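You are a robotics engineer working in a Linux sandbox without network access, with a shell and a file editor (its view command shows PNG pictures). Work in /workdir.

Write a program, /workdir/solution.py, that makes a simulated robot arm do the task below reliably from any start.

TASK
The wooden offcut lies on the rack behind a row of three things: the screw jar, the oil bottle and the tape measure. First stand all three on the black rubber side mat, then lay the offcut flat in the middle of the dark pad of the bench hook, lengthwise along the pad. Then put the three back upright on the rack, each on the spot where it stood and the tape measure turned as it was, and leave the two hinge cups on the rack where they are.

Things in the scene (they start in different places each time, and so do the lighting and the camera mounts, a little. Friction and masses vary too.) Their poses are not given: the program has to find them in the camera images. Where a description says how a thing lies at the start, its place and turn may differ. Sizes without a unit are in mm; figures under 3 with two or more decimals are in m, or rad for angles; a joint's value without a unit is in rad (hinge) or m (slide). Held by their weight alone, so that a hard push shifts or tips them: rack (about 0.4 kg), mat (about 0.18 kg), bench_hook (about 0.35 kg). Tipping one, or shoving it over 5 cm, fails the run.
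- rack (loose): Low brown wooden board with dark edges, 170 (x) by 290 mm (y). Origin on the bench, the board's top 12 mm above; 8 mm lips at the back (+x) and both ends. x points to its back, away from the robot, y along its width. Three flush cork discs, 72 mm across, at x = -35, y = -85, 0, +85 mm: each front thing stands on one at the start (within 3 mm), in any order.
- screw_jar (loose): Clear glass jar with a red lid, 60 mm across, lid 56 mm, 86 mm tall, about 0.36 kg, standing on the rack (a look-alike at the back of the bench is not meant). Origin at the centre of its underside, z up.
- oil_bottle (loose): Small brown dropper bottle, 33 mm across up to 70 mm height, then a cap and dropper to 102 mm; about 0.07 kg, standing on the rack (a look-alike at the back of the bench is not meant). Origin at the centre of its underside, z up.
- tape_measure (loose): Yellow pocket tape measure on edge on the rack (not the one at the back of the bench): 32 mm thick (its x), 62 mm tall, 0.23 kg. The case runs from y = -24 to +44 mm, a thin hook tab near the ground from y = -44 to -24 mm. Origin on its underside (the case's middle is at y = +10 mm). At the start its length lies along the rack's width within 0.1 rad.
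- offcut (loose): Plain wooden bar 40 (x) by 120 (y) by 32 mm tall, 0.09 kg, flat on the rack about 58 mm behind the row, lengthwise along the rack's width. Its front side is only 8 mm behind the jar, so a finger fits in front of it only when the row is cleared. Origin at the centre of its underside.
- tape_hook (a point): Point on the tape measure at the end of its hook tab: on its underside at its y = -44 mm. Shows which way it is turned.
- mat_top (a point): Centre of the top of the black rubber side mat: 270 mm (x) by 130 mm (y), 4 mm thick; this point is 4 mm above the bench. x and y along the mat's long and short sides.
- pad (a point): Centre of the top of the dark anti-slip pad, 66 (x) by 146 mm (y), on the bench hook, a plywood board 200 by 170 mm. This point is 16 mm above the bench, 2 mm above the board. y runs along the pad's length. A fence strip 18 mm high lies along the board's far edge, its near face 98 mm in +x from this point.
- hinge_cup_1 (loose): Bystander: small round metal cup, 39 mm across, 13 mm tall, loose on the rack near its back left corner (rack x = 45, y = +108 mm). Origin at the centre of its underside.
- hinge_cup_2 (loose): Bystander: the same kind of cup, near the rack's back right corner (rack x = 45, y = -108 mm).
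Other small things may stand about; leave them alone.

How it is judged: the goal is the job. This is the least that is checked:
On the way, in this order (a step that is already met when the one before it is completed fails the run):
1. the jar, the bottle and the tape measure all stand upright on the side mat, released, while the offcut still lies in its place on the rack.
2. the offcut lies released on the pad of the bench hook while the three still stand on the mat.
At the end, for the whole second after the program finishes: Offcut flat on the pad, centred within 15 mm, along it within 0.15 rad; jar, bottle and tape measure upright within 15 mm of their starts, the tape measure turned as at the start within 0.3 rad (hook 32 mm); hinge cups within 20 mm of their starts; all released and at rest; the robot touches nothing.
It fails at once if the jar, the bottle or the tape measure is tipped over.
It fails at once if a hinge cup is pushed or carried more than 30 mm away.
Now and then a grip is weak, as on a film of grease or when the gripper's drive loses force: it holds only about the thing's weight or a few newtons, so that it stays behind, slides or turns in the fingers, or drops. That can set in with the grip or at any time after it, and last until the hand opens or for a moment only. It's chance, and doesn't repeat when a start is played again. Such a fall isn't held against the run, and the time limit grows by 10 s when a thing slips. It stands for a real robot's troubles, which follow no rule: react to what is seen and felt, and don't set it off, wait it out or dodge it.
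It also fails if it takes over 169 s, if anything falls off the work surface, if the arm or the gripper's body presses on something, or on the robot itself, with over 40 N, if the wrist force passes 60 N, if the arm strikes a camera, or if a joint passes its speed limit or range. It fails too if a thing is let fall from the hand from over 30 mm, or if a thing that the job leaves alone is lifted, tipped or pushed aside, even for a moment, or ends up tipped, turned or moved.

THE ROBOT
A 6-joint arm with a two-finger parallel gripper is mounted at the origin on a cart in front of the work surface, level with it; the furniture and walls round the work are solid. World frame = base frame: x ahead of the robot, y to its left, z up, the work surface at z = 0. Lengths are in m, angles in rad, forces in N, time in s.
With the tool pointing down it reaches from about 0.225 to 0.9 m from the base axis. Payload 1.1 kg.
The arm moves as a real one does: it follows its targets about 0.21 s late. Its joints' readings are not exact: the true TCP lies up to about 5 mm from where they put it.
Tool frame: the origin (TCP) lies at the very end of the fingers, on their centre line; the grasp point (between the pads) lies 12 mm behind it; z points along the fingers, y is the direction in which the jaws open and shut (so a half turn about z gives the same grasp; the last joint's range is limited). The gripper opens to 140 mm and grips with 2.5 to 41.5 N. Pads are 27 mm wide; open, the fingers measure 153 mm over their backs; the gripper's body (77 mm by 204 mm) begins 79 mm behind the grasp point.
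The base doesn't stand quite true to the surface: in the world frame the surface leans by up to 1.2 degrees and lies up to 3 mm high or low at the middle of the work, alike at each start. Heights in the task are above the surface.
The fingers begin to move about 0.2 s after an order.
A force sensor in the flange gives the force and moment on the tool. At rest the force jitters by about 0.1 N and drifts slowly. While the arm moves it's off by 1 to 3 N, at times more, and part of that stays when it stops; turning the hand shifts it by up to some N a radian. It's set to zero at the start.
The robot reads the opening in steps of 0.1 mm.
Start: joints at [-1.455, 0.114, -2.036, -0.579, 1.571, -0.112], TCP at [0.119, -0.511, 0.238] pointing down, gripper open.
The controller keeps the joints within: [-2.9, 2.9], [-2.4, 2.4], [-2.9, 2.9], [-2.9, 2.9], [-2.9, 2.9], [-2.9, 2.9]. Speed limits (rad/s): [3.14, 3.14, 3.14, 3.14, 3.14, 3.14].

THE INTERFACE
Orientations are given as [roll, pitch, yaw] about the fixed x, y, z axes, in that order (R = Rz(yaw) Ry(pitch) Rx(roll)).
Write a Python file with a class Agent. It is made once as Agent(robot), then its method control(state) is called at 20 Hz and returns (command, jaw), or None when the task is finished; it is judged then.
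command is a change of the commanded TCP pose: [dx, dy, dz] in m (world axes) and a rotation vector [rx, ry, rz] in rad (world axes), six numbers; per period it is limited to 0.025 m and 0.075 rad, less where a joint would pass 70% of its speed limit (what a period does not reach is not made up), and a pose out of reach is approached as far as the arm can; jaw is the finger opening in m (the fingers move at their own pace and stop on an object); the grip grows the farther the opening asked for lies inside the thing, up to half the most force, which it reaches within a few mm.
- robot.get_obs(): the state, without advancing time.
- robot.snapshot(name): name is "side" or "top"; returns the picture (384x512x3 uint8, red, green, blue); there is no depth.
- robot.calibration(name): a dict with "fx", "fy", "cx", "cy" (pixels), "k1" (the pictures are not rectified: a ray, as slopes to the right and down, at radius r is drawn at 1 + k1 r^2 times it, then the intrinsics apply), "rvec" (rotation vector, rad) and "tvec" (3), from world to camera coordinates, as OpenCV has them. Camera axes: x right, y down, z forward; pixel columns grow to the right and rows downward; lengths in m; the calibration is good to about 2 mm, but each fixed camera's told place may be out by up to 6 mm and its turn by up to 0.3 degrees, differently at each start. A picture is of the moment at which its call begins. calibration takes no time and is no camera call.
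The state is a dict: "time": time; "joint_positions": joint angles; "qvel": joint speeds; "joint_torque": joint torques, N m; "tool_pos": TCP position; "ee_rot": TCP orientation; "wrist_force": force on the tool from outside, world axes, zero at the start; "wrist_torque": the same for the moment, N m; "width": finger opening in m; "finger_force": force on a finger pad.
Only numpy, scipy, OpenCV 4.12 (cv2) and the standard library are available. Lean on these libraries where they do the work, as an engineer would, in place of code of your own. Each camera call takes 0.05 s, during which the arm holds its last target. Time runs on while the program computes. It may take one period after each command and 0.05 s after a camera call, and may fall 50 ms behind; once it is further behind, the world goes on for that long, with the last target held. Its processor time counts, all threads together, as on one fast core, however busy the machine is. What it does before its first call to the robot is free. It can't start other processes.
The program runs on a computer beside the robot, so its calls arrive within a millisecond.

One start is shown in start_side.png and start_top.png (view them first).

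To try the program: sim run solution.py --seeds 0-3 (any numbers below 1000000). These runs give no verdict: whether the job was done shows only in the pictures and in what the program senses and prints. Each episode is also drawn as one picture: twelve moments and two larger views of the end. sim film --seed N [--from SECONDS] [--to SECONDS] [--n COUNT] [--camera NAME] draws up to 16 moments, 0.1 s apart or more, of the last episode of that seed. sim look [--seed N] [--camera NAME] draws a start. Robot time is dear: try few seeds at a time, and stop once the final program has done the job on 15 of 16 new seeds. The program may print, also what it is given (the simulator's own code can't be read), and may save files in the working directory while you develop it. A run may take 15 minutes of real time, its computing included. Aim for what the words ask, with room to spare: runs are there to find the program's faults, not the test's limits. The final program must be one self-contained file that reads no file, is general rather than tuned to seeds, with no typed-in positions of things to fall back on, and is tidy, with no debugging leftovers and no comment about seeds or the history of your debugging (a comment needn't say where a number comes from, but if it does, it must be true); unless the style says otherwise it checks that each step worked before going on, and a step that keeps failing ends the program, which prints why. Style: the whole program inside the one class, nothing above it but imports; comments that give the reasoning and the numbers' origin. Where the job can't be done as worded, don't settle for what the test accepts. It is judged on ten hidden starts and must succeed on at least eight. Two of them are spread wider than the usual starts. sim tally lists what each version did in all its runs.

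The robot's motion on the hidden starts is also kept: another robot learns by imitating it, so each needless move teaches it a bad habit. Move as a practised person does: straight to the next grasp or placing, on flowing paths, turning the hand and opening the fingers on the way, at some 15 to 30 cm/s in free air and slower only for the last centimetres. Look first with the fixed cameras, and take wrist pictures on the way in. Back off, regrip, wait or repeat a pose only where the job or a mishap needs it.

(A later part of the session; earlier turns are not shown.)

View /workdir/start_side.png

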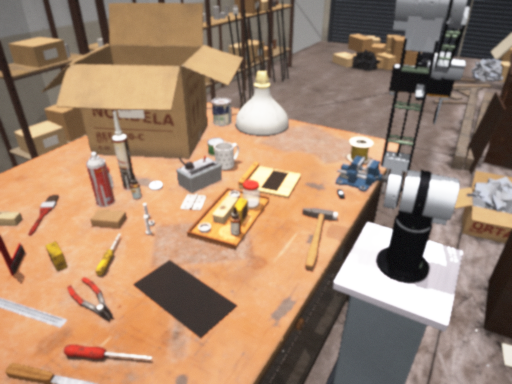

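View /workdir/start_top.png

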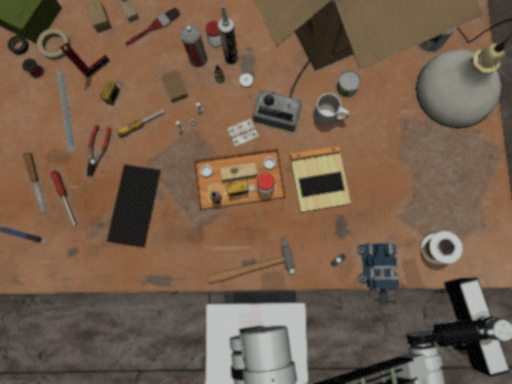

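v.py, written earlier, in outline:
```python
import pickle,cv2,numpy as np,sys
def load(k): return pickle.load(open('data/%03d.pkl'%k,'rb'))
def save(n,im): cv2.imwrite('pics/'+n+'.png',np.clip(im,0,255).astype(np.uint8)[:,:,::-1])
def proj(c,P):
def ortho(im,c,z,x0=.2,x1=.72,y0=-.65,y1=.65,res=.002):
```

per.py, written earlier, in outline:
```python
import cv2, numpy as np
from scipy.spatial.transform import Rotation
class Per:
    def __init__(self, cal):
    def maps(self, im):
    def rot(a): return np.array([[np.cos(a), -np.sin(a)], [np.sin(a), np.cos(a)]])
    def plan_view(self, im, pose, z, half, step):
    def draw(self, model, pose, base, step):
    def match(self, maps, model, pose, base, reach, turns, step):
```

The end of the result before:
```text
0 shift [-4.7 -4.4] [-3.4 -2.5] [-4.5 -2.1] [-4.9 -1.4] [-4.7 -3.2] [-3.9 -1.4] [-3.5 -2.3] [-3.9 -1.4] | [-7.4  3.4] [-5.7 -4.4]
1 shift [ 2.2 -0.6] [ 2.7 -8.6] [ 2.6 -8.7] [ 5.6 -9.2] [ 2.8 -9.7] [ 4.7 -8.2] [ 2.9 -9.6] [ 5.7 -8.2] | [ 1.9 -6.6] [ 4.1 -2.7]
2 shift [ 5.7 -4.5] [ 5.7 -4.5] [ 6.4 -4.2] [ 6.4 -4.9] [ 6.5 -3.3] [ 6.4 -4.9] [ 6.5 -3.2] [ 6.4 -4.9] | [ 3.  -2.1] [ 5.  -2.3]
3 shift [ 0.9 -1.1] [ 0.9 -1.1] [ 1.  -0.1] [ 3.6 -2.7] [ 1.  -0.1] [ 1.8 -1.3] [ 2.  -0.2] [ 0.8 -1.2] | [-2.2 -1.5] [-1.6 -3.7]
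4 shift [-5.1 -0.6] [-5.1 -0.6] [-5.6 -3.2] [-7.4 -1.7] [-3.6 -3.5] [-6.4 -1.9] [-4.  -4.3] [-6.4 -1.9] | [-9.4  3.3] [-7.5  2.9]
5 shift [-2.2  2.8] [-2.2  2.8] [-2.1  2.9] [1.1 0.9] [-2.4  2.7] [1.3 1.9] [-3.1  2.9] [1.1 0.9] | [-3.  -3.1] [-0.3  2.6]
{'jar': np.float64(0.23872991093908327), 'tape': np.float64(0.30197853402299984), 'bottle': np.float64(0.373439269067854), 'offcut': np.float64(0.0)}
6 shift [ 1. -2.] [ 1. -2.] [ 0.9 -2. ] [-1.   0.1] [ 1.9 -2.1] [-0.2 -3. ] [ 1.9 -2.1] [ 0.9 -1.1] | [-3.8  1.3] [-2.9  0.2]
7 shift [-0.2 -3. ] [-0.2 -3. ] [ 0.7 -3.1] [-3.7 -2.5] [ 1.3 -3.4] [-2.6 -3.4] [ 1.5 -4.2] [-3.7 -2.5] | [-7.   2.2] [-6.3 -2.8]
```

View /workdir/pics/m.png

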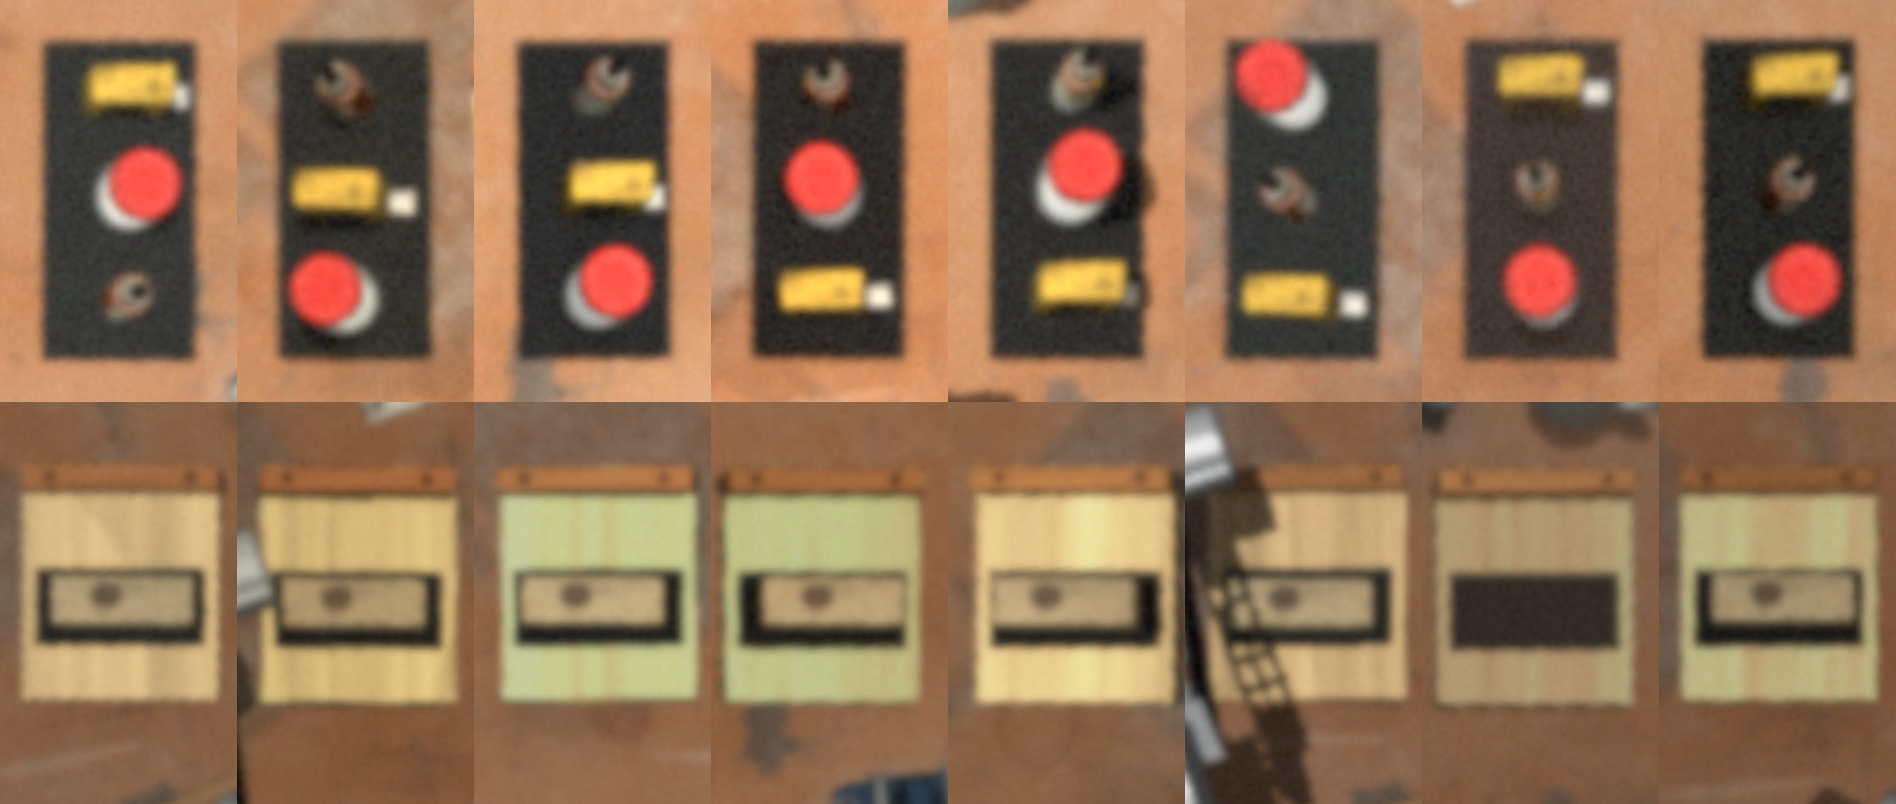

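```bash
cd /workdir; cat > t6.py <<'E'
from v import *; from per import *
np.set_printoptions(precision=1,suppress=True,linewidth=200)
Lk={'bottle':[('light',75,(19,19),[(.3,(0,0),33,0,60),(1,(0,0),32,68,68),(.1,(0,0),21,70,80),(1,(0,0),21,81,81),(0,(0,0),10,84,102)]),
 ('grey',75,(19,19),[(.2,(0,0),33,0,60),(.8,(0,0),32,68,68),(.1,(0,0),21,70,80),(1,(0,0),21,81,81),(0,(0,0),10,84,102)]),
 ('yellow',70,(30,30),[(-1,(0,0),33,0,68),(-1,(0,0),21,70,82),(-1,(0,0),10,86,102)])],
'offcut':[('light',32,(25,65),[(1,(0,0),(40,120),32,32)]),('light',32,(24,64),[(-.3,(0,0),(40,120),0,30),(1,(0,0),(40,120),32,32)]),M['offcut']],
'jar':[M['jar'],('lr',86,(38,38),[(1,(0,0),56,76,86)]),('sr',86,(38,38),[(1,(0,0),56,76,86)])],
'tape':[M['tape'],('ly',62,(26,44),[(.3,(0,0),(32,68),0,60),(1,(0,0),(32,68),62,62)]),('sy',62,(26,44),[(.3,(0,0),(32,68),0,60),(1,(0,0),(32,68),62,62)])]}
R={}
for r in range(8):
  log,pics,cal,info=pickle.load(open('runs/%03d.pk'%r,'rb'));P=Per(cal['top'])
  for st,a,b,tag,poses,sh in pics[1:]:
    m=P.maps(a);c=m['rgb'];m['lr']=np.maximum(c[...,0]-1.6*c[...,1],0);m['ly']=np.maximum(c[...,1]-1.6*c[...,2],0)
    m['sr']=(c[...,0]-c[...,1])/(c.mean(2)+60);m['sy']=(c[...,1]-c[...,2])/(c.mean(2)+60)
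    for n,(p,base) in poses.items():
      t=st['tool_pos'][:2];u=t/np.linalg.norm(t);d=np.linalg.norm(p[:2]-u*np.clip(p[:2]@u,0,np.linalg.norm(t)+.15))
      if d<.13+.04*(n=='offcut'): continue
      for j,lk in enumerate(Lk[n]):
        s,q=P.find(m,lk,p,base,.016,.16*(n in('tape','offcut')));e=(q-p)*[1000,1000,100]
        R.setdefault((n,base,j),[]).append([s*100,*e,e[1]*np.sign(p[1]),r])
for k in sorted(R):
  A=np.array(R[k]);print(k,len(A),'score',np.percentile(A[:,0],[0,5,50,100]),'mean',A[:,1:5].mean(0),'sd',A[:,1:4].std(0),'max',abs(A[:,1:4]).max(0))
E
python3 t6.py
```

```text
('bottle', 0.004, 0) 37 score [82.2 82.5 93.3 95.6] mean [-0.1 -0.4  0.  -0.5] sd [2.  1.5 0. ] max [5.1 3.3 0. ]
('bottle', 0.004, 1) 37 score [80.9 81.  92.3 96.4] mean [-0.6 -0.4  0.  -1. ] sd [1.8 1.5 0. ] max [4. 3. 0.]
('bottle', 0.004, 2) 37 score [ 1.9 11.7 44.6 64.5] mean [ 5.9 -5.5  0.  -7.7] sd [15.8 19.9  0. ] max [19.2 23.3  0. ]
('bottle', 0.012, 0) 28 score [25.8 28.  73.3 74.8] mean [-16.    2.6   0.   12.9] sd [ 7.7 19.4  0. ] max [23.2 23.3  0. ]
('bottle', 0.012, 1) 28 score [20.2 28.1 68.4 75.9] mean [-16.5   2.9   0.   13. ] sd [ 7.5 19.7  0. ] max [23.2 23.3  0. ]
('bottle', 0.012, 2) 28 score [85.3 85.7 90.6 94.8] mean [ 0.7 -0.4  0.   0.3] sd [1.2 0.4 0. ] max [5. 1. 0.]
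('jar', 0.004, 0) 33 score [95.7 95.7 96.7 97.9] mean [ 3.3 -0.7  0.   3.4] sd [2.2 4.8 0. ] max [6.7 7.8 0. ]
('jar', 0.004, 1) 33 score [96.5 96.5 97.8 98.6] mean [ 3.6 -0.8  0.   3.2] sd [2.3 4.8 0. ] max [6.7 7.8 0. ]
('jar', 0.004, 2) 33 score [96.8 96.8 98.6 99.3] mean [ 3.5 -0.8  0.   3.2] sd [2.3 4.8 0. ] max [6.7 7.8 0. ]
('jar', 0.012, 0) 30 score [94.9 94.9 97.1 97.6] mean [ 1.8  0.   0.  -0. ] sd [1.9 0.5 0. ] max [5. 1. 0.]
('jar', 0.012, 1) 30 score [93.5 94.  95.6 96.1] mean [ 1.7 -0.2  0.  -0.4] sd [1.9 0.5 0. ] max [4.9 1.  0. ]
('jar', 0.012, 2) 30 score [91.6 91.8 94.3 95.5] mean [2.5 0.1 0.  0.3] sd [2.1 0.7 0. ] max [6.1 1.  0. ]
('offcut', 0.012, 0) 30 score [66.9 67.4 70.3 80.4] mean [-1.5 -0.  -0.1 -1.3] sd [1.3 1.8 1.1] max [3.3 3.7 2. ]
('offcut', 0.012, 1) 30 score [67.7 68.  71.  79.8] mean [-2.6 -0.4  0.1 -2. ] sd [1.3 2.3 1.1] max [4.3 3.9 2. ]
('offcut', 0.012, 2) 30 score [91.  93.5 98.7 99.4] mean [-0.4 -0.   0.  -0.1] sd [0.6 0.4 0.7] max [2. 1. 2.]
('offcut', 0.016, 0) 39 score [67.6 67.7 79.  89.5] mean [ 0.8 -1.3 -0.1 -0.6] sd [1.2 1.9 0.3] max [2.6 4.3 1. ]
('offcut', 0.016, 1) 39 score [76.9 77.  84.4 89.1] mean [ 0.5 -1.3 -0.3 -0.6] sd [1.2 2.2 0.4] max [2.5 5.2 1. ]
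('offcut', 0.016, 2) 39 score [40.9 41.  74.5 83.1] mean [-2.3  1.2  1.4  6.5] sd [13.2 13.4  2.9] max [21.7 20.8  9. ]
('tape', 0.004, 0) 26 score [88.2 89.2 94.7 96.5] mean [ 1.8 -0.7  3.7  1.4] sd [2.7 1.8 3.4] max [ 6.3  4.3 10. ]
('tape', 0.004, 1) 26 score [93.9 94.  94.9 96.8] mean [ 1.1 -0.9  5.   1.1] sd [2.6 1.5 3.6] max [ 5.3  3.2 11. ]
('tape', 0.004, 2) 26 score [95.1 95.2 96.3 97.7] mean [ 1.6 -0.9  3.7  1.2] sd [2.4 1.6 2.8] max [6.3 3.2 8. ]
('tape', 0.012, 0) 38 score [85.7 87.1 89.8 92.9] mean [ 0.5  0.2  0.  -0.2] sd [0.8 1.  1.6] max [2.  4.4 5. ]
('tape', 0.012, 1) 38 score [93.5 93.6 94.9 96.1] mean [ 0.6 -0.4  2.1 -0.2] sd [0.9 1.3 1.7] max [2.4 3.5 5. ]
('tape', 0.012, 2) 38 score [87.6 88.3 91.  94.3] mean [ 1.2 -0.   2.   0.2] sd [1.  0.7 2.4] max [3.2 1.8 6. ]
```

```bash
cd /workdir; cat > t7.py <<'E'
from v import *; from per import *
np.set_printoptions(precision=1,suppress=True,linewidth=200)
for lo,hi,D in((74,86,56),(80,86,56),(86,86,56),(86,92,56),(92,92,56)):
  E=[];S=[]
  for r in range(8):
    log,pics,cal,info=pickle.load(open('runs/%03d.pk'%r,'rb'));P=Per(cal['top']);lk=('red',86,(38,38),[(-.3,(0,0),60,0,70),(1,(0,0),D,lo,hi)])
    h=info['home']['jar'];s0,q0=P.find(P.maps(pics[0][1]),lk,h,.012,.012,0)
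    st,a,b,tag,poses,sh=[p for p in pics if p[3]=='close offcut'][0];p=poses['jar'][0];s,q=P.find(P.maps(a),lk,p,.004,.012,0)
    E.append(((q-p)[:2]@P.rot(p[2])+[0,(-(q0-h)[:2]@P.rot(h[2]))[1]])*1000);S+=[s0,s]
    if lo==74:print(h*1000,p*1000)
  print(lo,hi,np.mean(S),np.array(E).T)
E
python3 t7.py
```

```text
[ 452.6  389.3 -200. ] [ 472.8 -228.6   90. ]
[ 465.6 -298.   180. ] [430.1 279.4 -40. ]
[ 490.1   14.  -180. ] [ 441.3 -343.  -140. ]
[ 453.   303.1 -100. ] [ 497.4   38.7 -180. ]
[ 520.2    2.1 -160. ] [ 587.  -317.8 -180. ]
[ 460.7 -176.    30. ] [ 637.8  263.4 -130. ]
[564.1 205.1 -40. ] [427.4   9.4 -60. ]
[ 508.5  237.2 -110. ] [ 473.1 -255.6  130. ]
74 86 0.96499944 [[ 2. -0.  3.  3.  5.  0.  5.  6.]
 [-8.  6. -2.  1. -3.  6. -3. -6.]]
80 86 0.9670266 [[ 1. -1.  2.  3.  4. -1.  5.  5.]
 [-7.  4. -0. -0. -2.  5. -2. -4.]]
86 86 0.9661883 [[ 1. -1.  1.  2.  3. -2.  4.  5.]
 [-5.  3.  1.  1. -2.  5. -1. -2.]]
86 92 0.9674439 [[-0. -2.  1.  2.  2. -2.  4.  4.]
 [-4.  1.  1.  2. -1.  3. -1. -2.]]
92 92 0.96735597 [[-0. -2.  0.  1.  1. -3.  3.  4.]
 [-2. -0.  2.  2.  0.  2. -1.  0.]]
```

```bash
cd /workdir; cat > solution.py <<'E'
from collections import deque, namedtuple

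import cv2
import numpy as np
from scipy.ndimage import gaussian_filter1d
from scipy.spatial.transform import Rotation


class Agent:
    """Clears the rack's front row to the mat, lays the offcut on the pad, restores the row.

    Everything is found in the top camera by correlating pictures with small drawn models.
    Things are gripped from above, the jaws closing from front to back, where the row leaves
    the most room. Each is carried along one low arch and set down by touch.

    A thing's pose is [x, y, yaw], the hand's is [x, y, z, yaw]. All poses are kept as the
    camera sees them; the offset between camera and arm is measured on the first approach and
    added on the way out to the robot. The job is a generator that yields once per period.
    """

    PERIOD = 0.05

    # width:    across the jaws, as the gripper reads it
    # length:   along the pads
    # shoulder: height up to which the fingers can touch it (the dropper passes between them)
    # grip:     height of the fingertips. The row is held above its centres of mass, so that it
    #           hangs upright, and with the tips above the 32 mm offcut behind it.
    Thing = namedtuple('Thing', 'width length height shoulder grip')
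    THINGS = {
        'jar': Thing(0.059, 0.060, 0.086, 0.086, 0.046),
        'bottle': Thing(0.032, 0.033, 0.102, 0.072, 0.038),
        'tape': Thing(0.032, 0.068, 0.062, 0.062, 0.038),
        'offcut': Thing(0.040, 0.120, 0.032, 0.032, 0.009),
    }
    RACK_TOP, MAT_TOP, PAD_TOP = 0.012, 0.004, 0.016

    # How things look from above, in mm: the picture channel, the height of the plane in which
    # they are compared, the template's half size, and upright parts given as
    # (shade, centre, diameter or (x, y) size, bottom, top). Sizes are the task's; the bottle's
    # cap and the hand's face were measured in the pictures. Only relative shades matter.
    Look = namedtuple('Look', 'channel level half parts')
    LOOKS = {
        'mat': Look('light', 4, (150, 80), [(-1, (0, 0), (270, 130), 4, 4)]),
        'pad': Look('light', 16, (58, 84), [(-1, (0, 0), (66, 146), 16, 16)]),
        # The board is nearly the bench's colour: the cups and the offcut give it away.
        'rack': Look('pale', 20, (80, 150), [
            (-0.3, (0, 0), (170, 290), 12, 12), (0.4, (23, 0), (40, 120), 44, 44),
            (1, (45, 108), 39, 12, 25), (1, (45, -108), 39, 12, 25)]),
        'jar': Look('red', 86, (38, 38), [(-0.3, (0, 0), 60, 0, 70), (1, (0, 0), 56, 86, 86)]),
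        'tape': Look('yellow', 62, (28, 46), [
            (0.4, (0, 0), (32, 68), 0, 60), (1, (0, 0), (32, 68), 62, 62)]),
        'bottle': Look('yellow', 70, (30, 30), [
            (-1, (0, 0), 33, 0, 68), (-1, (0, 0), 21, 70, 82), (-1, (0, 0), 10, 86, 102)]),
        'offcut': Look('wood', 32, (28, 68), [(1, (0, 0), (40, 120), 0, 32)]),
        # The outer end of the light face on top of the gripper's body.
        'hand': Look('white', 0, (30, 34), [(1, (-20, 0), (84, 44), 0, 0)]),
    }
    # On black rubber these two stand out by brightness rather than by colour.
    LOOKS_ON_BLACK = {
        'bottle': Look('light', 75, (19, 19), [
            (0.3, (0, 0), 33, 0, 60), (1, (0, 0), 32, 68, 68), (0.1, (0, 0), 21, 70, 80),
            (1, (0, 0), 21, 81, 81), (0, (0, 0), 10, 84, 102)]),
        'offcut': Look('light', 32, (24, 64), [
            (-0.3, (0, 0), (40, 120), 0, 30), (1, (0, 0), (40, 120), 32, 32)]),
    }
    # Where the 'hand' look's origin lies: along the jaws and above the TCP. Fitted so that
    # things set down by the arm are seen where the hand left them.
    MARK_OUT, MARK_UP = 0.073, 0.197
    SEEN = 0.55         # least correlation accepted; true matches score about 0.65 to 0.99

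    FREE_SPEED = 0.28
    CARRY_SPEED = 0.22  # slower, so that a thing that slips out may still land upright
    CREEP = 0.012       # the arm is stiff: touching down at this speed peaks at some 20 N
    ACCELERATION = 0.7
    TURN_RATE = 1.0     # with the base's swing added, still under the wrist's speed cap
    CARRY_HEIGHT = 0.068  # underside above the bench: the offcut's 44 mm and room to slide
    GAP = 0.012         # between each open finger and the thing
    SQUEEZE = 0.005     # asking this far inside a thing gives the full grip of 21 N
    FIRM = 10.0         # a finger force below half of that is a weak grip
    MOVED = 0.008       # above the camera's scatter, well inside the job's 15 mm
    TRIES = 5

    def __init__(self, robot):
        self.robot = robot
        camera = robot.calibration('top')
        lens = np.array([[camera['fx'], 0, camera['cx']], [0, camera['fy'], camera['cy']], [0, 0, 1]])
        self.undistort = cv2.initUndistortRectifyMap(
            lens, np.array([camera['k1'], 0, 0, 0]), None, lens, (512, 384), cv2.CV_32FC1)
        turn = Rotation.from_rotvec(camera['rvec']).as_matrix()
        self.eye = -turn.T @ camera['tvec']
        self.ray_to_pixel = lens @ turn

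        self.rack = self.mat = self.pad = None
        self.pose = {}          # where each thing is believed to be
        self.sent_to = {}       # for things already moved: (goal, tolerance)
        self.unconfirmed = set()  # set down, but not yet seen there

        self.state = self.steps = None
        self.hand = None        # wanted hand pose
        self.jaw = None
        self.side = -np.pi / 2  # hand yaw less thing yaw; half a turn gives the same grasp
        self.clear = 0.0        # the hand must rise to here before it moves sideways
        self.offset = None      # arm coordinates less camera coordinates
        self.applied_offset = np.zeros(2)
        self.ordered_pos = self.ordered_turn = None

    def control(self, state):
        self.state = state
        if self.steps is None:
            self.ordered_pos = np.array(state['tool_pos'])
            self.ordered_turn = Rotation.from_euler('xyz', state['ee_rot'])
            self.hand, self.jaw, self.steps = self.measured_hand(), state['width'], self.job()
        try:
            next(self.steps)
        except StopIteration:
            return None
        except RuntimeError as reason:
            print(f'Stopping: {reason}')
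            return None
        if self.offset is not None:  # blended in, so that the approach has no kink
            self.applied_offset += np.clip(self.offset - self.applied_offset, -0.0015, 0.0015)
        # The controller drops what exceeds its 25 mm a period, so the rest is kept here.
        step = self.hand[:3] + np.r_[self.applied_offset, 0] - self.ordered_pos
        step *= 0.024 / max(np.linalg.norm(step), 0.024)
        turn = Rotation.from_euler('xyz', [np.pi, 0, self.hand[3]])
        command = np.r_[step, (turn * self.ordered_turn.inv()).as_rotvec()]
        self.ordered_pos, self.ordered_turn = self.ordered_pos + step, turn
        return command, self.jaw

    # ---------------------------------------------------------------- the job

    def job(self):
        self.read_scene()
        home = dict(self.pose)
        # Nearest the mat first, and back in reverse: nothing is carried over the row.
        row = sorted(('jar', 'bottle', 'tape'), key=lambda n: self.distance(home[n], self.mat))
        # Spots are spaced like the rack's discs. The one farthest off the line of travel is
        # filled first, so that later paths come in beside what already stands there.
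        line = self.local(self.mat, home[row[1]])[0]
        spots = [self.place(self.mat, x, 0)
                 for x in sorted((-0.085, 0, 0.085), key=lambda x: -abs(x - line))]
        self.choose_side([*home.values(), *spots, self.pad])

        for name, spot in zip(row, spots):
            yield from self.deliver(name, spot, 0.018)  # this far off is still wholly on the mat
        yield from self.deliver('offcut', self.pad, self.MOVED)
        for name in reversed(row):
            yield from self.deliver(name, home[name], self.MOVED)

        for _ in range(self.TRIES):
            yield from self.stand_aside(self.unconfirmed)
            self.survey()
            yield from self.put_right()
            if not self.unconfirmed:
                print('Done: the offcut is on the pad and the row is back.')
                return
        raise RuntimeError(f'could not confirm the place of: {", ".join(self.unconfirmed)}')

    def deliver(self, name, goal, tolerance):
        """Brings one thing to its goal, starting over from wherever a mishap leaves it."""
        self.sent_to.pop(name, None)
        for _ in range(self.TRIES):
            self.choose_side([self.pose[name], goal])
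            if not (yield from self.reach(name)) or not (yield from self.grip(name)):
                yield from self.find_again(name)
                continue
            if self.astray():  # the steps have an order: mend the earlier one first
                yield from self.release(name)
                yield from self.put_right()
                continue
            outcome = yield from self.carry(name, goal)
            yield from self.release(name)
            if outcome == 'parked':
                continue
            if outcome != 'placed':
                yield from self.find_again(name)
            if self.within(name, goal, tolerance):
                self.sent_to[name] = goal, tolerance
                return
        raise RuntimeError(f'the {name} did not reach its place in {self.TRIES} tries')

    def astray(self):
        """The things already moved that the last look did not find at their goals."""
        return [name for name, aim in self.sent_to.items()
                if name in self.missing or not self.within(name, *aim)]

    def put_right(self):
        while self.astray():
            name = self.astray()[0]
            if name in self.missing:
                yield from self.find_again(name)
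            else:
                print(f'The {name} is off its place: moving it again.')
                yield from self.deliver(name, *self.sent_to[name])

    def within(self, name, pose, tolerance):
        # The turns allowed are half of the job's; the jar and the bottle are round.
        turn = {'offcut': 0.075, 'tape': 0.15}.get(name, np.inf)
        return (self.distance(self.pose[name], pose) <= tolerance
                and abs(self.pose[name][2] - pose[2]) <= turn)

    # ---------------------------------------------------------------- handling

    def reach(self, name):
        """Brings the open fingers round a thing. False if they run into something."""
        thing, goal = self.THINGS[name], self.grasp_pose(name, self.pose[name])
        enter = goal[2] - thing.grip + thing.shoulder
        if self.distance(self.hand, goal) < 0.003:  # a regrip: the fingers are round it already
            top = self.hand[2]
        else:
            top = max(self.tallest(goal, 0.055) + 0.022, self.clear + 0.025, enter + 0.025)
        rest_force = self.state['wrist_force'][2]
        pictures_left = 3
        for self.hand in self.arch(goal, self.clear, top, enter, self.FREE_SPEED,
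                                   lambda left: 0.03 + 3.5 * left):
            if self.hand[2] > self.clear + 0.01:
                self.jaw = thing.width + 2 * self.GAP
            if self.offset is None and pictures_left and self.distance(self.hand, goal) < 0.12:
                self.measure_offset()
                pictures_left -= 1
            yield
            if self.state['wrist_force'][2] - rest_force > 8:  # far above its error in motion
                print(f'The fingers struck something on the way to the {name}.')
                self.hand = self.measured_hand() + [0, 0, 0.01, 0]
                return False
        if self.offset is None:  # the hand was not made out: the told calibration has to do
            self.offset = np.zeros(2)
        self.clear = enter
        return True

    def grip(self, name):
        """Closes the fingers. True if they hold something of the right width firmly."""
        width = self.THINGS[name].width
        for attempt in range(2):
            while self.jaw > width - self.SQUEEZE:  # 8 cm/s: centres a thing without a knock
                self.jaw = max(self.jaw - 0.004, width - self.SQUEEZE)
                yield
            if attempt == 0:  # the fingers lag their order, which leaves time for a look
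                self.survey(skip=name)
            for _ in range(12):
                yield
                fits = abs(self.state['width'] - width) < 0.003
                if fits and self.state['finger_force'] > self.FIRM:
                    return True
            print(f'No firm grip on the {name}.')
            yield from self.release(name)
            if not fits:
                break
        return False

    def carry(self, name, goal):
        """Lifts the gripped thing and sets it down at the goal.

        Returns 'placed'; 'doubtful' if it got there but may have shifted in the fingers;
        'parked' if a weak grip made it set the thing down short of the goal; or 'lost'.
        """
        thing, origin, spot = self.THINGS[name], self.pose[name], goal
        end = self.grasp_pose(name, goal)
        # The lift is straight until a thing that stays behind would be out of the fingers.
        leave = self.hand[2] + max(0.03, thing.shoulder - thing.grip)
        underside = self.tallest(end, self.radius(name) + 0.012, carried=name) + 0.025
        top = max(max(underside, self.CARRY_HEIGHT) + thing.grip, leave + 0.02)
        path = self.setting_down(end, max(leave, top - 0.04), top)
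        forces = deque([self.state['wrist_force'][2]], maxlen=20)
        weak = False
        while path:
            sinking = path[0][2] < self.hand[2]
            self.hand = path.popleft()
            yield
            now, force = self.measured_hand(), self.state['wrist_force'][2]
            if self.state['finger_force'] < 1 and self.state['width'] < thing.width - 0.003:
                print(f'The {name} slipped out of the fingers.')
                self.pose[name] = np.r_[now[:2], now[3] - self.side]
                self.hand = np.r_[self.hand[:2], max(self.hand[2], now[2]) + 0.01, self.hand[3]]
                return 'lost'
            if self.state['finger_force'] < self.FIRM and not weak:
                print(f'The grip on the {name} went weak: setting it down.')
                weak = True
                spot = self.refuge(name, origin, goal)
                if spot is not goal:
                    if spot is origin:  # call off the part of the lift that is still to come
                        self.hand = now
                    end = self.grasp_pose(name, spot)
                    path = self.setting_down(end, 0, self.hand[2], moving=spot is not origin)
                    continue
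            # A thing that has slid touches early, while the arm is faster and the sensor noisier.
            above, hanging = now[2] - end[2], np.median(forces)
            if sinking and above < 0.05 and force - hanging > (2.5 if above < 0.01 else 5):
                self.hand = np.r_[self.hand[:2], now[2] - 0.0005, self.hand[3]]
                yield
                if self.state['wrist_force'][2] - hanging > 2:  # a real touch lasts
                    break
            forces.append(force)
        self.pose[name] = spot
        self.unconfirmed.add(name)
        if spot is not goal:
            return 'parked'
        # Ordinary touches come within about 3 mm of the expected height.
        return 'doubtful' if weak or abs(self.measured_hand()[2] - end[2]) > 0.006 else 'placed'

    def setting_down(self, end, leave, top, moving=False):
        """A carrying path that creeps through the expected height and up to 10 mm beyond."""
        beyond = 0.010
        return deque(self.arch(
            end - [0, 0, beyond, 0], leave, top, max(end[2] + 0.028, top - 0.04), self.CARRY_SPEED,
            lambda left: np.maximum(self.CREEP, 2.6 * (left - beyond)), moving))

    def refuge(self, name, origin, goal):
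        """The nearest level, free place on the way to put down a weakly held thing."""
        if self.distance(self.measured_hand(), origin) < 0.025:
            return origin
        room = self.radius(name) + 0.006
        angles = np.linspace(0, 2 * np.pi, 16, endpoint=False)
        outline = room * np.c_[np.cos(angles), np.sin(angles)]
        left = self.distance(self.hand, goal)
        for ahead in np.arange(0.04, left - 0.06, 0.01):  # 4 cm is the braking distance
            xy = self.hand[:2] + (goal[:2] - self.hand[:2]) * ahead / left
            level = np.ptp(self.ground(np.vstack([xy, xy + outline]))) < 0.003
            if level and self.vacant(xy, name, room + 2 * self.GAP):
                return np.r_[xy, self.hand[3] - self.side]
        return goal

    def release(self, name):
        thing = self.THINGS[name]
        self.jaw = max(thing.width, self.state['width']) + 2 * self.GAP
        self.clear = self.ground(self.pose[name][:2]) + thing.shoulder
        for _ in range(20):
            yield
            if self.state['finger_force'] < 1 and self.state['width'] > thing.width + 0.001:
                return
        raise RuntimeError(f'the fingers do not let go of the {name}')

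    def stand_aside(self, names):
        """Rises and moves the shortest way sideways from where the camera sees these things."""
        height = max(self.hand[2], 0.16)  # above the bottle, wherever it stands
        views = [np.r_[self.hand[0], y, height, self.hand[3]]
                 for y in sorted(np.arange(-0.48, 0.49, 0.02), key=lambda y: abs(y - self.hand[1]))]
        views = [view for view in views if self.wrist_strain(view) < 2.8]
        view = max(views, key=lambda v: sum(self.in_view(name, v, 0.01) for name in names))
        for self.hand in self.arch(view, max(self.clear, height - 0.06), height, height,
                                   self.FREE_SPEED, lambda left: 0.03 + 3.5 * left):
            yield
        self.clear = 0.0
        for _ in range(5):  # the arm's lag
            yield

    def choose_side(self, poses):
        """Keeps the hand's way round unless the last joint would run out of range."""
        def strain(side):
            return max(self.wrist_strain(np.r_[pose[:2], 0, pose[2] + side]) for pose in poses)
        if strain(self.side) > max(2.8, strain(-self.side)):
            self.side = -self.side

    @staticmethod
    def wrist_strain(hand):
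        """Size of the last joint's angle (limit 2.9). The start pose shows it to be the base's
        angle less the hand's yaw, with the wrist 59 mm to the side of the arm's plane."""
        return abs(np.arctan2(hand[1], hand[0]) - 0.059 / np.hypot(hand[0], hand[1]) - hand[3])

    def grasp_pose(self, name, pose):
        return np.r_[pose[:2], self.ground(pose[:2]) + self.THINGS[name].grip, pose[2] + self.side]

    def measured_hand(self):
        return np.r_[self.state['tool_pos'] - np.r_[self.applied_offset, 0], self.state['ee_rot'][2]]

    # ---------------------------------------------------------------- paths

    def arch(self, goal, leave, top, enter, speed, arrival, moving=False):
        """Hand poses, one per period: straight up to `leave`, round into a level run at `top`,
        and round into a straight descent from `enter`. A hand above `top` slopes down instead.
        `arrival` gives the speed allowed for the distance still to go."""
        start, end = self.hand[:3], goal[:3]
        span = max(self.distance(start, end), 1e-6)
        share = min(0.09 / span, 0.5)  # each corner takes up to 9 cm of the run
        first, second = np.r_[start[:2], max(top, start[2])], np.r_[end[:2], top]
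        t = np.linspace(0, 1, 25)[:, None]

        def corner(before, apex, after):
            return (1 - t) ** 2 * before + 2 * t * (1 - t) * apex + t ** 2 * after

        run = (second - first) * share
        points = np.vstack([
            start, corner(np.r_[start[:2], np.clip(leave, start[2], first[2])], first, first + run),
            corner(second - run, second, np.r_[end[:2], min(enter, top)]), end])
        along = np.r_[0, np.cumsum(np.linalg.norm(np.diff(points, axis=0), axis=1))]
        if along[-1] < 0.002:
            return [goal]
        s, ds = np.linspace(0, along[-1], int(along[-1] / 0.001) + 2, retstep=True)
        points = np.column_stack([np.interp(s, along, axis) for axis in points.T])

        # The hand turns during the run, and bows forward where the run nears the arm's base.
        done = np.linalg.norm(points[:, :2] - start[:2], axis=1) / span if span > 0.02 else s / s[-1]
        yaw = self.hand[3] + (goal[3] - self.hand[3]) * done ** 2 * (3 - 2 * done)
        points[:, 0] += max(0, 0.28 - np.hypot(*points[:, :2].T).min()) * np.sin(np.pi * done)

        # The fastest timing within the limits on speed, cornering, turning and acceleration.
        heading = gaussian_filter1d(np.gradient(points, ds, axis=0), 5, axis=0)
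        bend = np.linalg.norm(np.gradient(heading, ds, axis=0), axis=1)
        squared = np.minimum.reduce([
            np.minimum(speed, arrival(s[-1] - s)), np.sqrt(self.ACCELERATION / (bend + 1e-6)),
            self.TURN_RATE / (np.abs(np.gradient(yaw, ds)) + 1e-6)]) ** 2
        if not moving:
            squared[0] = 0.01 ** 2
        ramp = 2 * self.ACCELERATION * s
        squared = np.minimum.accumulate(squared - ramp) + ramp
        squared = np.minimum.accumulate((squared + ramp)[::-1])[::-1] - ramp
        pace = np.sqrt(squared)
        times = np.r_[0, np.cumsum(2 * ds / (pace[1:] + pace[:-1]))]
        ticks = np.arange(self.PERIOD, times[-1] + self.PERIOD, self.PERIOD)
        return np.column_stack([np.interp(ticks, times, axis) for axis in (*points.T, yaw)])

    def tallest(self, goal, half_width, carried=None):
        """Top of the tallest thing beside the straight run to the goal. A carried thing fits at
        both ends, so for it only those count that it has to pass."""
        span = max(self.distance(self.hand, goal), 1e-6)
        way = (goal[:2] - self.hand[:2]) / span
        top = 0.0
        for name, pose in self.pose.items():
            along = (pose[:2] - self.hand[:2]) @ way
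            if name == carried or (carried and not 0 < along < span):
                continue
            thing = self.THINGS[name]
            nearest = self.local(pose, self.hand[:2] + way * np.clip(along, 0, span))
            outside = np.abs(nearest) - [thing.width / 2, thing.length / 2]
            if np.linalg.norm(np.maximum(outside, 0)) < half_width:
                top = max(top, self.ground(pose[:2]) + thing.height)
        return top

    # ---------------------------------------------------------------- the scene's layout

    def ground(self, xy):
        """Height above the bench of what a thing at xy (one point or many) would stand on."""
        height = np.zeros(np.shape(xy)[:-1])
        for frame, x, size, top in (
                (self.mat, 0, (0.270, 0.130), self.MAT_TOP),
                (self.rack, 0, (0.170, 0.290), 0.020),                 # the lips
                (self.rack, -0.004, (0.162, 0.274), self.RACK_TOP),    # the board within them
                (self.pad, 0.018, (0.200, 0.170), 0.014),              # the bench hook
                (self.pad, 0.108, (0.020, 0.170), 0.032),              # its fence
                (self.pad, 0, (0.066, 0.146), self.PAD_TOP)):
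            height = np.where(self.inside(xy, self.place(frame, x, 0), size), top, height)
        return height[()]

    def vacant(self, xy, name, room):
        """Whether xy (one point or many) is `room` away from the cups and the other things."""
        others = [(self.place(self.rack, 0.045, y), (0.039, 0.039)) for y in (-0.108, 0.108)]
        others += [(pose, self.THINGS[other][:2]) for other, pose in self.pose.items() if other != name]
        return ~np.any([self.inside(xy, pose, np.add(size, 2 * room)) for pose, size in others], axis=0)

    def radius(self, name):
        return self.THINGS[name].length / 2

    def inside(self, xy, frame, size):
        return np.all(np.abs(self.local(frame, xy)) <= np.divide(size, 2), axis=-1)

    def local(self, frame, xy):
        return (xy[..., :2] - frame[:2]) @ self.axes(frame[2])

    def place(self, frame, x, y):
        return np.r_[frame[:2] + self.axes(frame[2]) @ (x, y), frame[2]]

    @staticmethod
    def axes(yaw):
        return np.array([[np.cos(yaw), -np.sin(yaw)], [np.sin(yaw), np.cos(yaw)]])

    @staticmethod
    def distance(a, b):
        return np.hypot(a[0] - b[0], a[1] - b[1])

    # ---------------------------------------------------------------- looking

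    def read_scene(self):
        picture = self.photograph(2)

        def need(name, *search):
            score, pose = self.find(picture, self.LOOKS[name], *search)
            if score < self.SEEN:
                raise RuntimeError(f'cannot find the {name} (best match {score:.2f})')
            return pose

        # The stretch of bench within the arm's reach; the look-alikes stand beyond it.
        self.mat, self.pad, self.rack = (
            need(name, np.array([0.53, 0, 0]), 0, (0.3, 0.65), 0.56) for name in ('mat', 'pad', 'rack'))
        discs = [self.place(self.rack, -0.035, y) for y in (-0.085, 0, 0.085)]
        self.pose['jar'] = need('jar', discs[1], self.RACK_TOP, (0.016, 0.11), 0)
        self.pose['tape'] = need('tape', discs[1], self.RACK_TOP, (0.016, 0.11), 0.16)
        # The bottle has the remaining disc, though it is seen up to 2 cm off that disc's centre.
        disc = max(discs, key=lambda d: min(self.distance(d, pose) for pose in self.pose.values()))
        self.pose['bottle'] = need('bottle', disc, self.RACK_TOP, 0.024, 0)
        self.pose['offcut'] = need('offcut', self.place(self.rack, 0.023, 0), self.RACK_TOP, 0.024, 0.16)

    def measure_offset(self):
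        """Sees the hand in the picture. Its distance from where the joints put it is the sum of
        the camera's and the arm's errors, which together can exceed a centimetre."""
        state = self.robot.get_obs()
        picture = self.photograph()
        tool = Rotation.from_euler('xyz', state['ee_rot']).as_matrix()
        outward = tool[:, 1] * np.sign(tool[0, 1])  # the end that the arm does not hide
        mark = state['tool_pos'] + self.MARK_OUT * outward - self.MARK_UP * tool[:, 2]
        expected = np.r_[mark[:2], np.arctan2(outward[1], outward[0])]
        score, seen = self.find(picture, self.LOOKS['hand'], expected, mark[2], 0.02, 0)
        if score > 0.85:  # a shadow on the face lowers the score and would bias the result
            self.offset = (expected - seen)[:2]

    def survey(self, skip=None):
        """Checks the things already moved, as far as the arm leaves them in view."""
        names = [name for name in self.sent_to if name != skip and self.in_view(name, self.hand)]
        picture = self.photograph() if names else None
        for name in names:
            if not self.recognise(picture, name, 0.02, 0.16):
                self.missing.add(name)

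    def find_again(self, name):
        """After a mishap: uncovers the place where a thing should be and searches outward."""
        yield from self.stand_aside([name])
        picture = self.photograph(2)
        swing = np.pi / 2 if name == 'offcut' else 0.9
        if not any(self.recognise(picture, name, reach, swing, least)
                   for reach, least in ((0.07, 0.7), (0.16, 0.7), (0.07, self.SEEN))):
            raise RuntimeError(f'cannot find the {name} standing anywhere near where it was let go')

    def recognise(self, picture, name, reach, swing, least=SEEN):
        """Looks for a thing round its believed pose and corrects that if it has clearly moved."""
        believed = self.pose[name]
        swing = swing if name in ('tape', 'offcut') else 0

        def black(xy):
            return self.inside(xy, self.mat, (0.270, 0.130)) | self.inside(xy, self.pad, (0.066, 0.146))

        def free(xy):
            return self.vacant(xy, name, 0.005)

        looks = [(self.LOOKS[name], free)]
        if name in self.LOOKS_ON_BLACK:
            looks = [(self.LOOKS[name], lambda xy: free(xy) & ~black(xy)),
                     (self.LOOKS_ON_BLACK[name], lambda xy: free(xy) & black(xy))]
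        score, seen = max(
            (self.find(picture, look, believed, self.ground(believed[:2]), reach, swing, allowed)
             for look, allowed in looks), key=lambda found: found[0])
        if score < least:
            return False
        # Where the arm set a thing down is known better than the camera can tell it.
        if name not in self.sent_to or not self.within(name, seen, self.MOVED):
            self.pose[name] = seen
        self.unconfirmed.discard(name)
        self.missing.discard(name)
        return True

    def in_view(self, name, hand, margin=0.0):
        """Whether the arm, taken as a few thick rods, leaves the camera's view of a thing free.
        The rods' sizes are rough, taken from the pictures."""
        tip, up = hand[:3], np.array([0, 0, 1])
        jaws = 0.1 * np.r_[self.axes(hand[3])[:, 1], 0]
        outward = np.r_[hand[:2], 0] / np.hypot(hand[0], hand[1])
        motor = tip + 0.25 * up - 0.17 * outward + 0.06 * np.cross(outward, up)
        rods = [(tip, tip + 0.28 * up, 0.05),                              # fingers and wrist
                (tip + 0.09 * up - jaws, tip + 0.09 * up + jaws, 0.04),    # body, underside
                (tip + 0.20 * up - jaws, tip + 0.20 * up + jaws, 0.03),    # body, top
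                (tip + 0.25 * up, motor, 0.06),
                (motor, 0.17 * outward + 0.7 * up, 0.06)]                  # forearm
        thing = np.r_[self.pose[name][:2], self.THINGS[name].height / 2]
        for start, end, thickness in rods:
            points = np.linspace(start, end, 8)
            sight = thing + (self.eye - thing) * (points[:, 2:] - thing[2]) / (self.eye[2] - thing[2])
            if np.linalg.norm(points - sight, axis=1).min() < thickness + self.radius(name) + margin:
                return False
        return True

    def photograph(self, count=1):
        """The undistorted top picture as channels. Colour ratios are the same in sun and shade."""
        image = np.mean([self.robot.snapshot('top') for _ in range(count)], axis=0, dtype=np.float32)
        image = cv2.remap(image, *self.undistort, cv2.INTER_LINEAR)
        red, green, blue = cv2.split(np.log(image + 8))  # the 8 quietens the noise in the blacks
        return {
            'light': (red + green + blue) / 3,
            'red': red - green,
            'yellow': green - blue,
            'pale': blue - red,
            'wood': np.clip(blue - red, -1.0, -0.4),  # limited to the range from board to offcut
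            'white': 1.5 * image[..., 2] - 0.5 * image[..., 0],
        }

    def find(self, picture, look, guess, base, reach, swing, allowed=None):
        """(score, pose) of the best match within `reach` and `swing` of a guess, for something
        standing at height `base`: a coarse search, then one in steps of 1 mm and 0.01 rad."""
        turns = np.linspace(-swing, swing, 1 + 2 * int(np.ceil(swing / 0.08)))
        step = 0.004 if np.max(reach) > 0.1 else 0.002
        score, pose = self.match(picture, look, guess, base, reach, turns, step, allowed)
        if score < 0:
            return score, pose
        turns = np.linspace(-0.05, 0.05, 11) if swing else [0]
        return self.match(picture, look, pose, base, 0.004, turns, 0.001)

    def match(self, picture, look, guess, base, reach, turns, step, allowed=None):
        template = self.draw(look, guess, base, step)
        cells = np.ceil(np.broadcast_to(reach, 2) / step).astype(int)
        half = np.array(template.shape) // 2 + cells
        shifts = self.grid(cells) * step
        best = -1.0, guess
        for turn in turns:
            frame = guess + [0, 0, turn]
            view = self.plan_view(picture[look.channel], frame, base + look.level / 1000, half, step)
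            scores = cv2.matchTemplate(view, template, cv2.TM_CCOEFF_NORMED)
            if allowed is not None:
                scores[~allowed(frame[:2] + shifts @ self.axes(frame[2]).T)] = -1
            peak = np.unravel_index(scores.argmax(), scores.shape)
            if scores[peak] > best[0]:
                best = scores[peak], self.place(frame, *shifts[peak])
        return best

    def plan_view(self, channel, frame, height, half, step):
        """The level plane at `height`, to scale: rows along the frame's x, columns along its y."""
        axes = self.axes(frame[2]) * step
        cell_to_ray = np.column_stack([
            np.r_[axes[:, 1], 0], np.r_[axes[:, 0], 0], np.r_[frame[:2] - axes @ half, height] - self.eye])
        return cv2.warpPerspective(
            channel, self.ray_to_pixel @ cell_to_ray, (2 * half[1] + 1, 2 * half[0] + 1),
            flags=cv2.INTER_LINEAR | cv2.WARP_INVERSE_MAP, borderMode=cv2.BORDER_REPLICATE)

    def draw(self, look, pose, base, step):
        """A look as it would show in a plan view. Parts are painted slice by slice from the
        bottom up, each slice shifted by its parallax."""
        cell = step * 1000
        grid = self.grid(np.round(np.divide(look.half, cell)).astype(int)) * cell
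        eye, eye_height = self.local(pose, self.eye) * 1000, (self.eye[2] - base) * 1000
        template = np.zeros(grid.shape[:2], np.float32)
        for shade, centre, size, bottom, top in look.parts:
            for height in np.linspace(bottom, top, 1 + (top - bottom) // 6):
                xy = eye + (grid - eye) * (eye_height - height) / (eye_height - look.level) - centre
                if np.isscalar(size):
                    outside = np.hypot(xy[..., 0], xy[..., 1]) - size / 2
                else:
                    outside = np.maximum(np.abs(xy[..., 0]) - size[0] / 2, np.abs(xy[..., 1]) - size[1] / 2)
                template += (shade - template) * np.clip(0.5 - outside / cell, 0, 1)
        return cv2.GaussianBlur(template, (0, 0), 3 / cell)  # a pixel covers about 3 mm

    @staticmethod
    def grid(half):
        return np.moveaxis(np.mgrid[-half[0]:half[0] + 1, -half[1]:half[1] + 1], 0, -1)
E
python3 - <<'E'
s=open('/workdir/solution.py').read()
s=s.replace("""        self.pose = {}          # where each thing is believed to be
        self.sent_to = {}       # for things already moved: (goal, tolerance)
        self.unconfirmed = set()  # set down, but not yet seen there
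""","""        self.pose = {}            # where each thing is believed to be
        self.sent_to = {}         # for things already moved: (goal, tolerance)
        self.unconfirmed = set()  # set down, but not yet seen there
        self.missing = set()      # in plain view, yet not seen where believed
""")
open('/workdir/solution.py','w').write(s)
E
cat > t8.py <<'E'
from v import *; import solution,time
np.set_printoptions(precision=1,suppress=True,linewidth=200)
class R:
    def __init__(s,c,ims): s.c=c;s.ims=ims;s.i=0
    def calibration(s,n): return s.c
    def snapshot(s,n): s.i+=1;return s.ims[s.i%len(s.ims)]
class A(solution.Agent):
    def find(s,*a):
        r=super().find(*a);s.sc.append(r);return r
if __name__=='__main__':
  S=[]
  for k in range(40):
    d=load(k);a=A(R(d['ctop'],d['top']));a.sc=[];t=time.process_time();a.read_scene();S.append([x[0]*100 for x in a.sc]+[(time.process_time()-t)*1000])
  print(np.min(S,0),np.max(S,0))
  Rs={};tt=[]
  for r in range(8):
    log,pics,cal,info=pickle.load(open('runs/%03d.pk'%r,'rb'))
    for st,im,b,tag,poses,sh in pics[3:]:
      a=A(R(cal['top'],[im]));a.rack,a.mat,a.pad=info['rack'],info['mat'],info['pad'];pic=a.photograph()
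      for n in poses:
        a.pose={k:v[0] for k,v in poses.items()};a.sc=[]
        if a.in_view(n,np.r_[st['tool_pos'],st['ee_rot'][2]]):
          t=time.process_time();a.recognise(pic,n,.02,.16);tt.append(time.process_time()-t);s,p=max(a.sc,key=lambda x:x[0]);Rs.setdefault((n,poses[n][1]),[]).append([s*100,*((p-poses[n][0])*[1e3,1e3,100])])
        elif tag=='end' or tag=='close offcut' and n!='offcut': print('hidden',r,tag,n)
  for k,v in sorted(Rs.items()): v=np.array(v);print(k,len(v),v[:,0].min(),abs(v[:,1:]).max(0))
  print(np.mean(tt),max(tt))
E
python3 t8.py
```

```text
[ 96.8  96.5  67.   96.1  85.   69.3  88.6 143.4] [ 99.   98.5  83.1  99.   96.2  94.   99.2 178.4]
hidden 0 end offcut
hidden 1 end offcut
hidden 5 end jar
hidden 5 end offcut
hidden 6 end jar
hidden 6 end tape
hidden 6 end bottle
hidden 6 end offcut
hidden 7 end offcut
('bottle', 0.004) 37 82.21453094482422 [5.1 3.3 0. ]
('bottle', 0.012) 22 85.30756378173828 [5. 1. 0.]
('jar', 0.004) 33 94.40620422363281 [5.6 6.9 0. ]
('jar', 0.012) 24 96.41903686523438 [3.9 2.4 0. ]
('offcut', 0.012) 25 90.97858428955078 [2. 1. 2.]
('offcut', 0.016) 39 76.89098358154297 [2.5 5.2 1. ]
('tape', 0.004) 26 88.16407012939453 [ 6.3  4.3 10. ]
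('tape', 0.012) 34 85.72624969482422 [2.  4.4 5. ]
0.007166163250000027 0.013644929999999889
```

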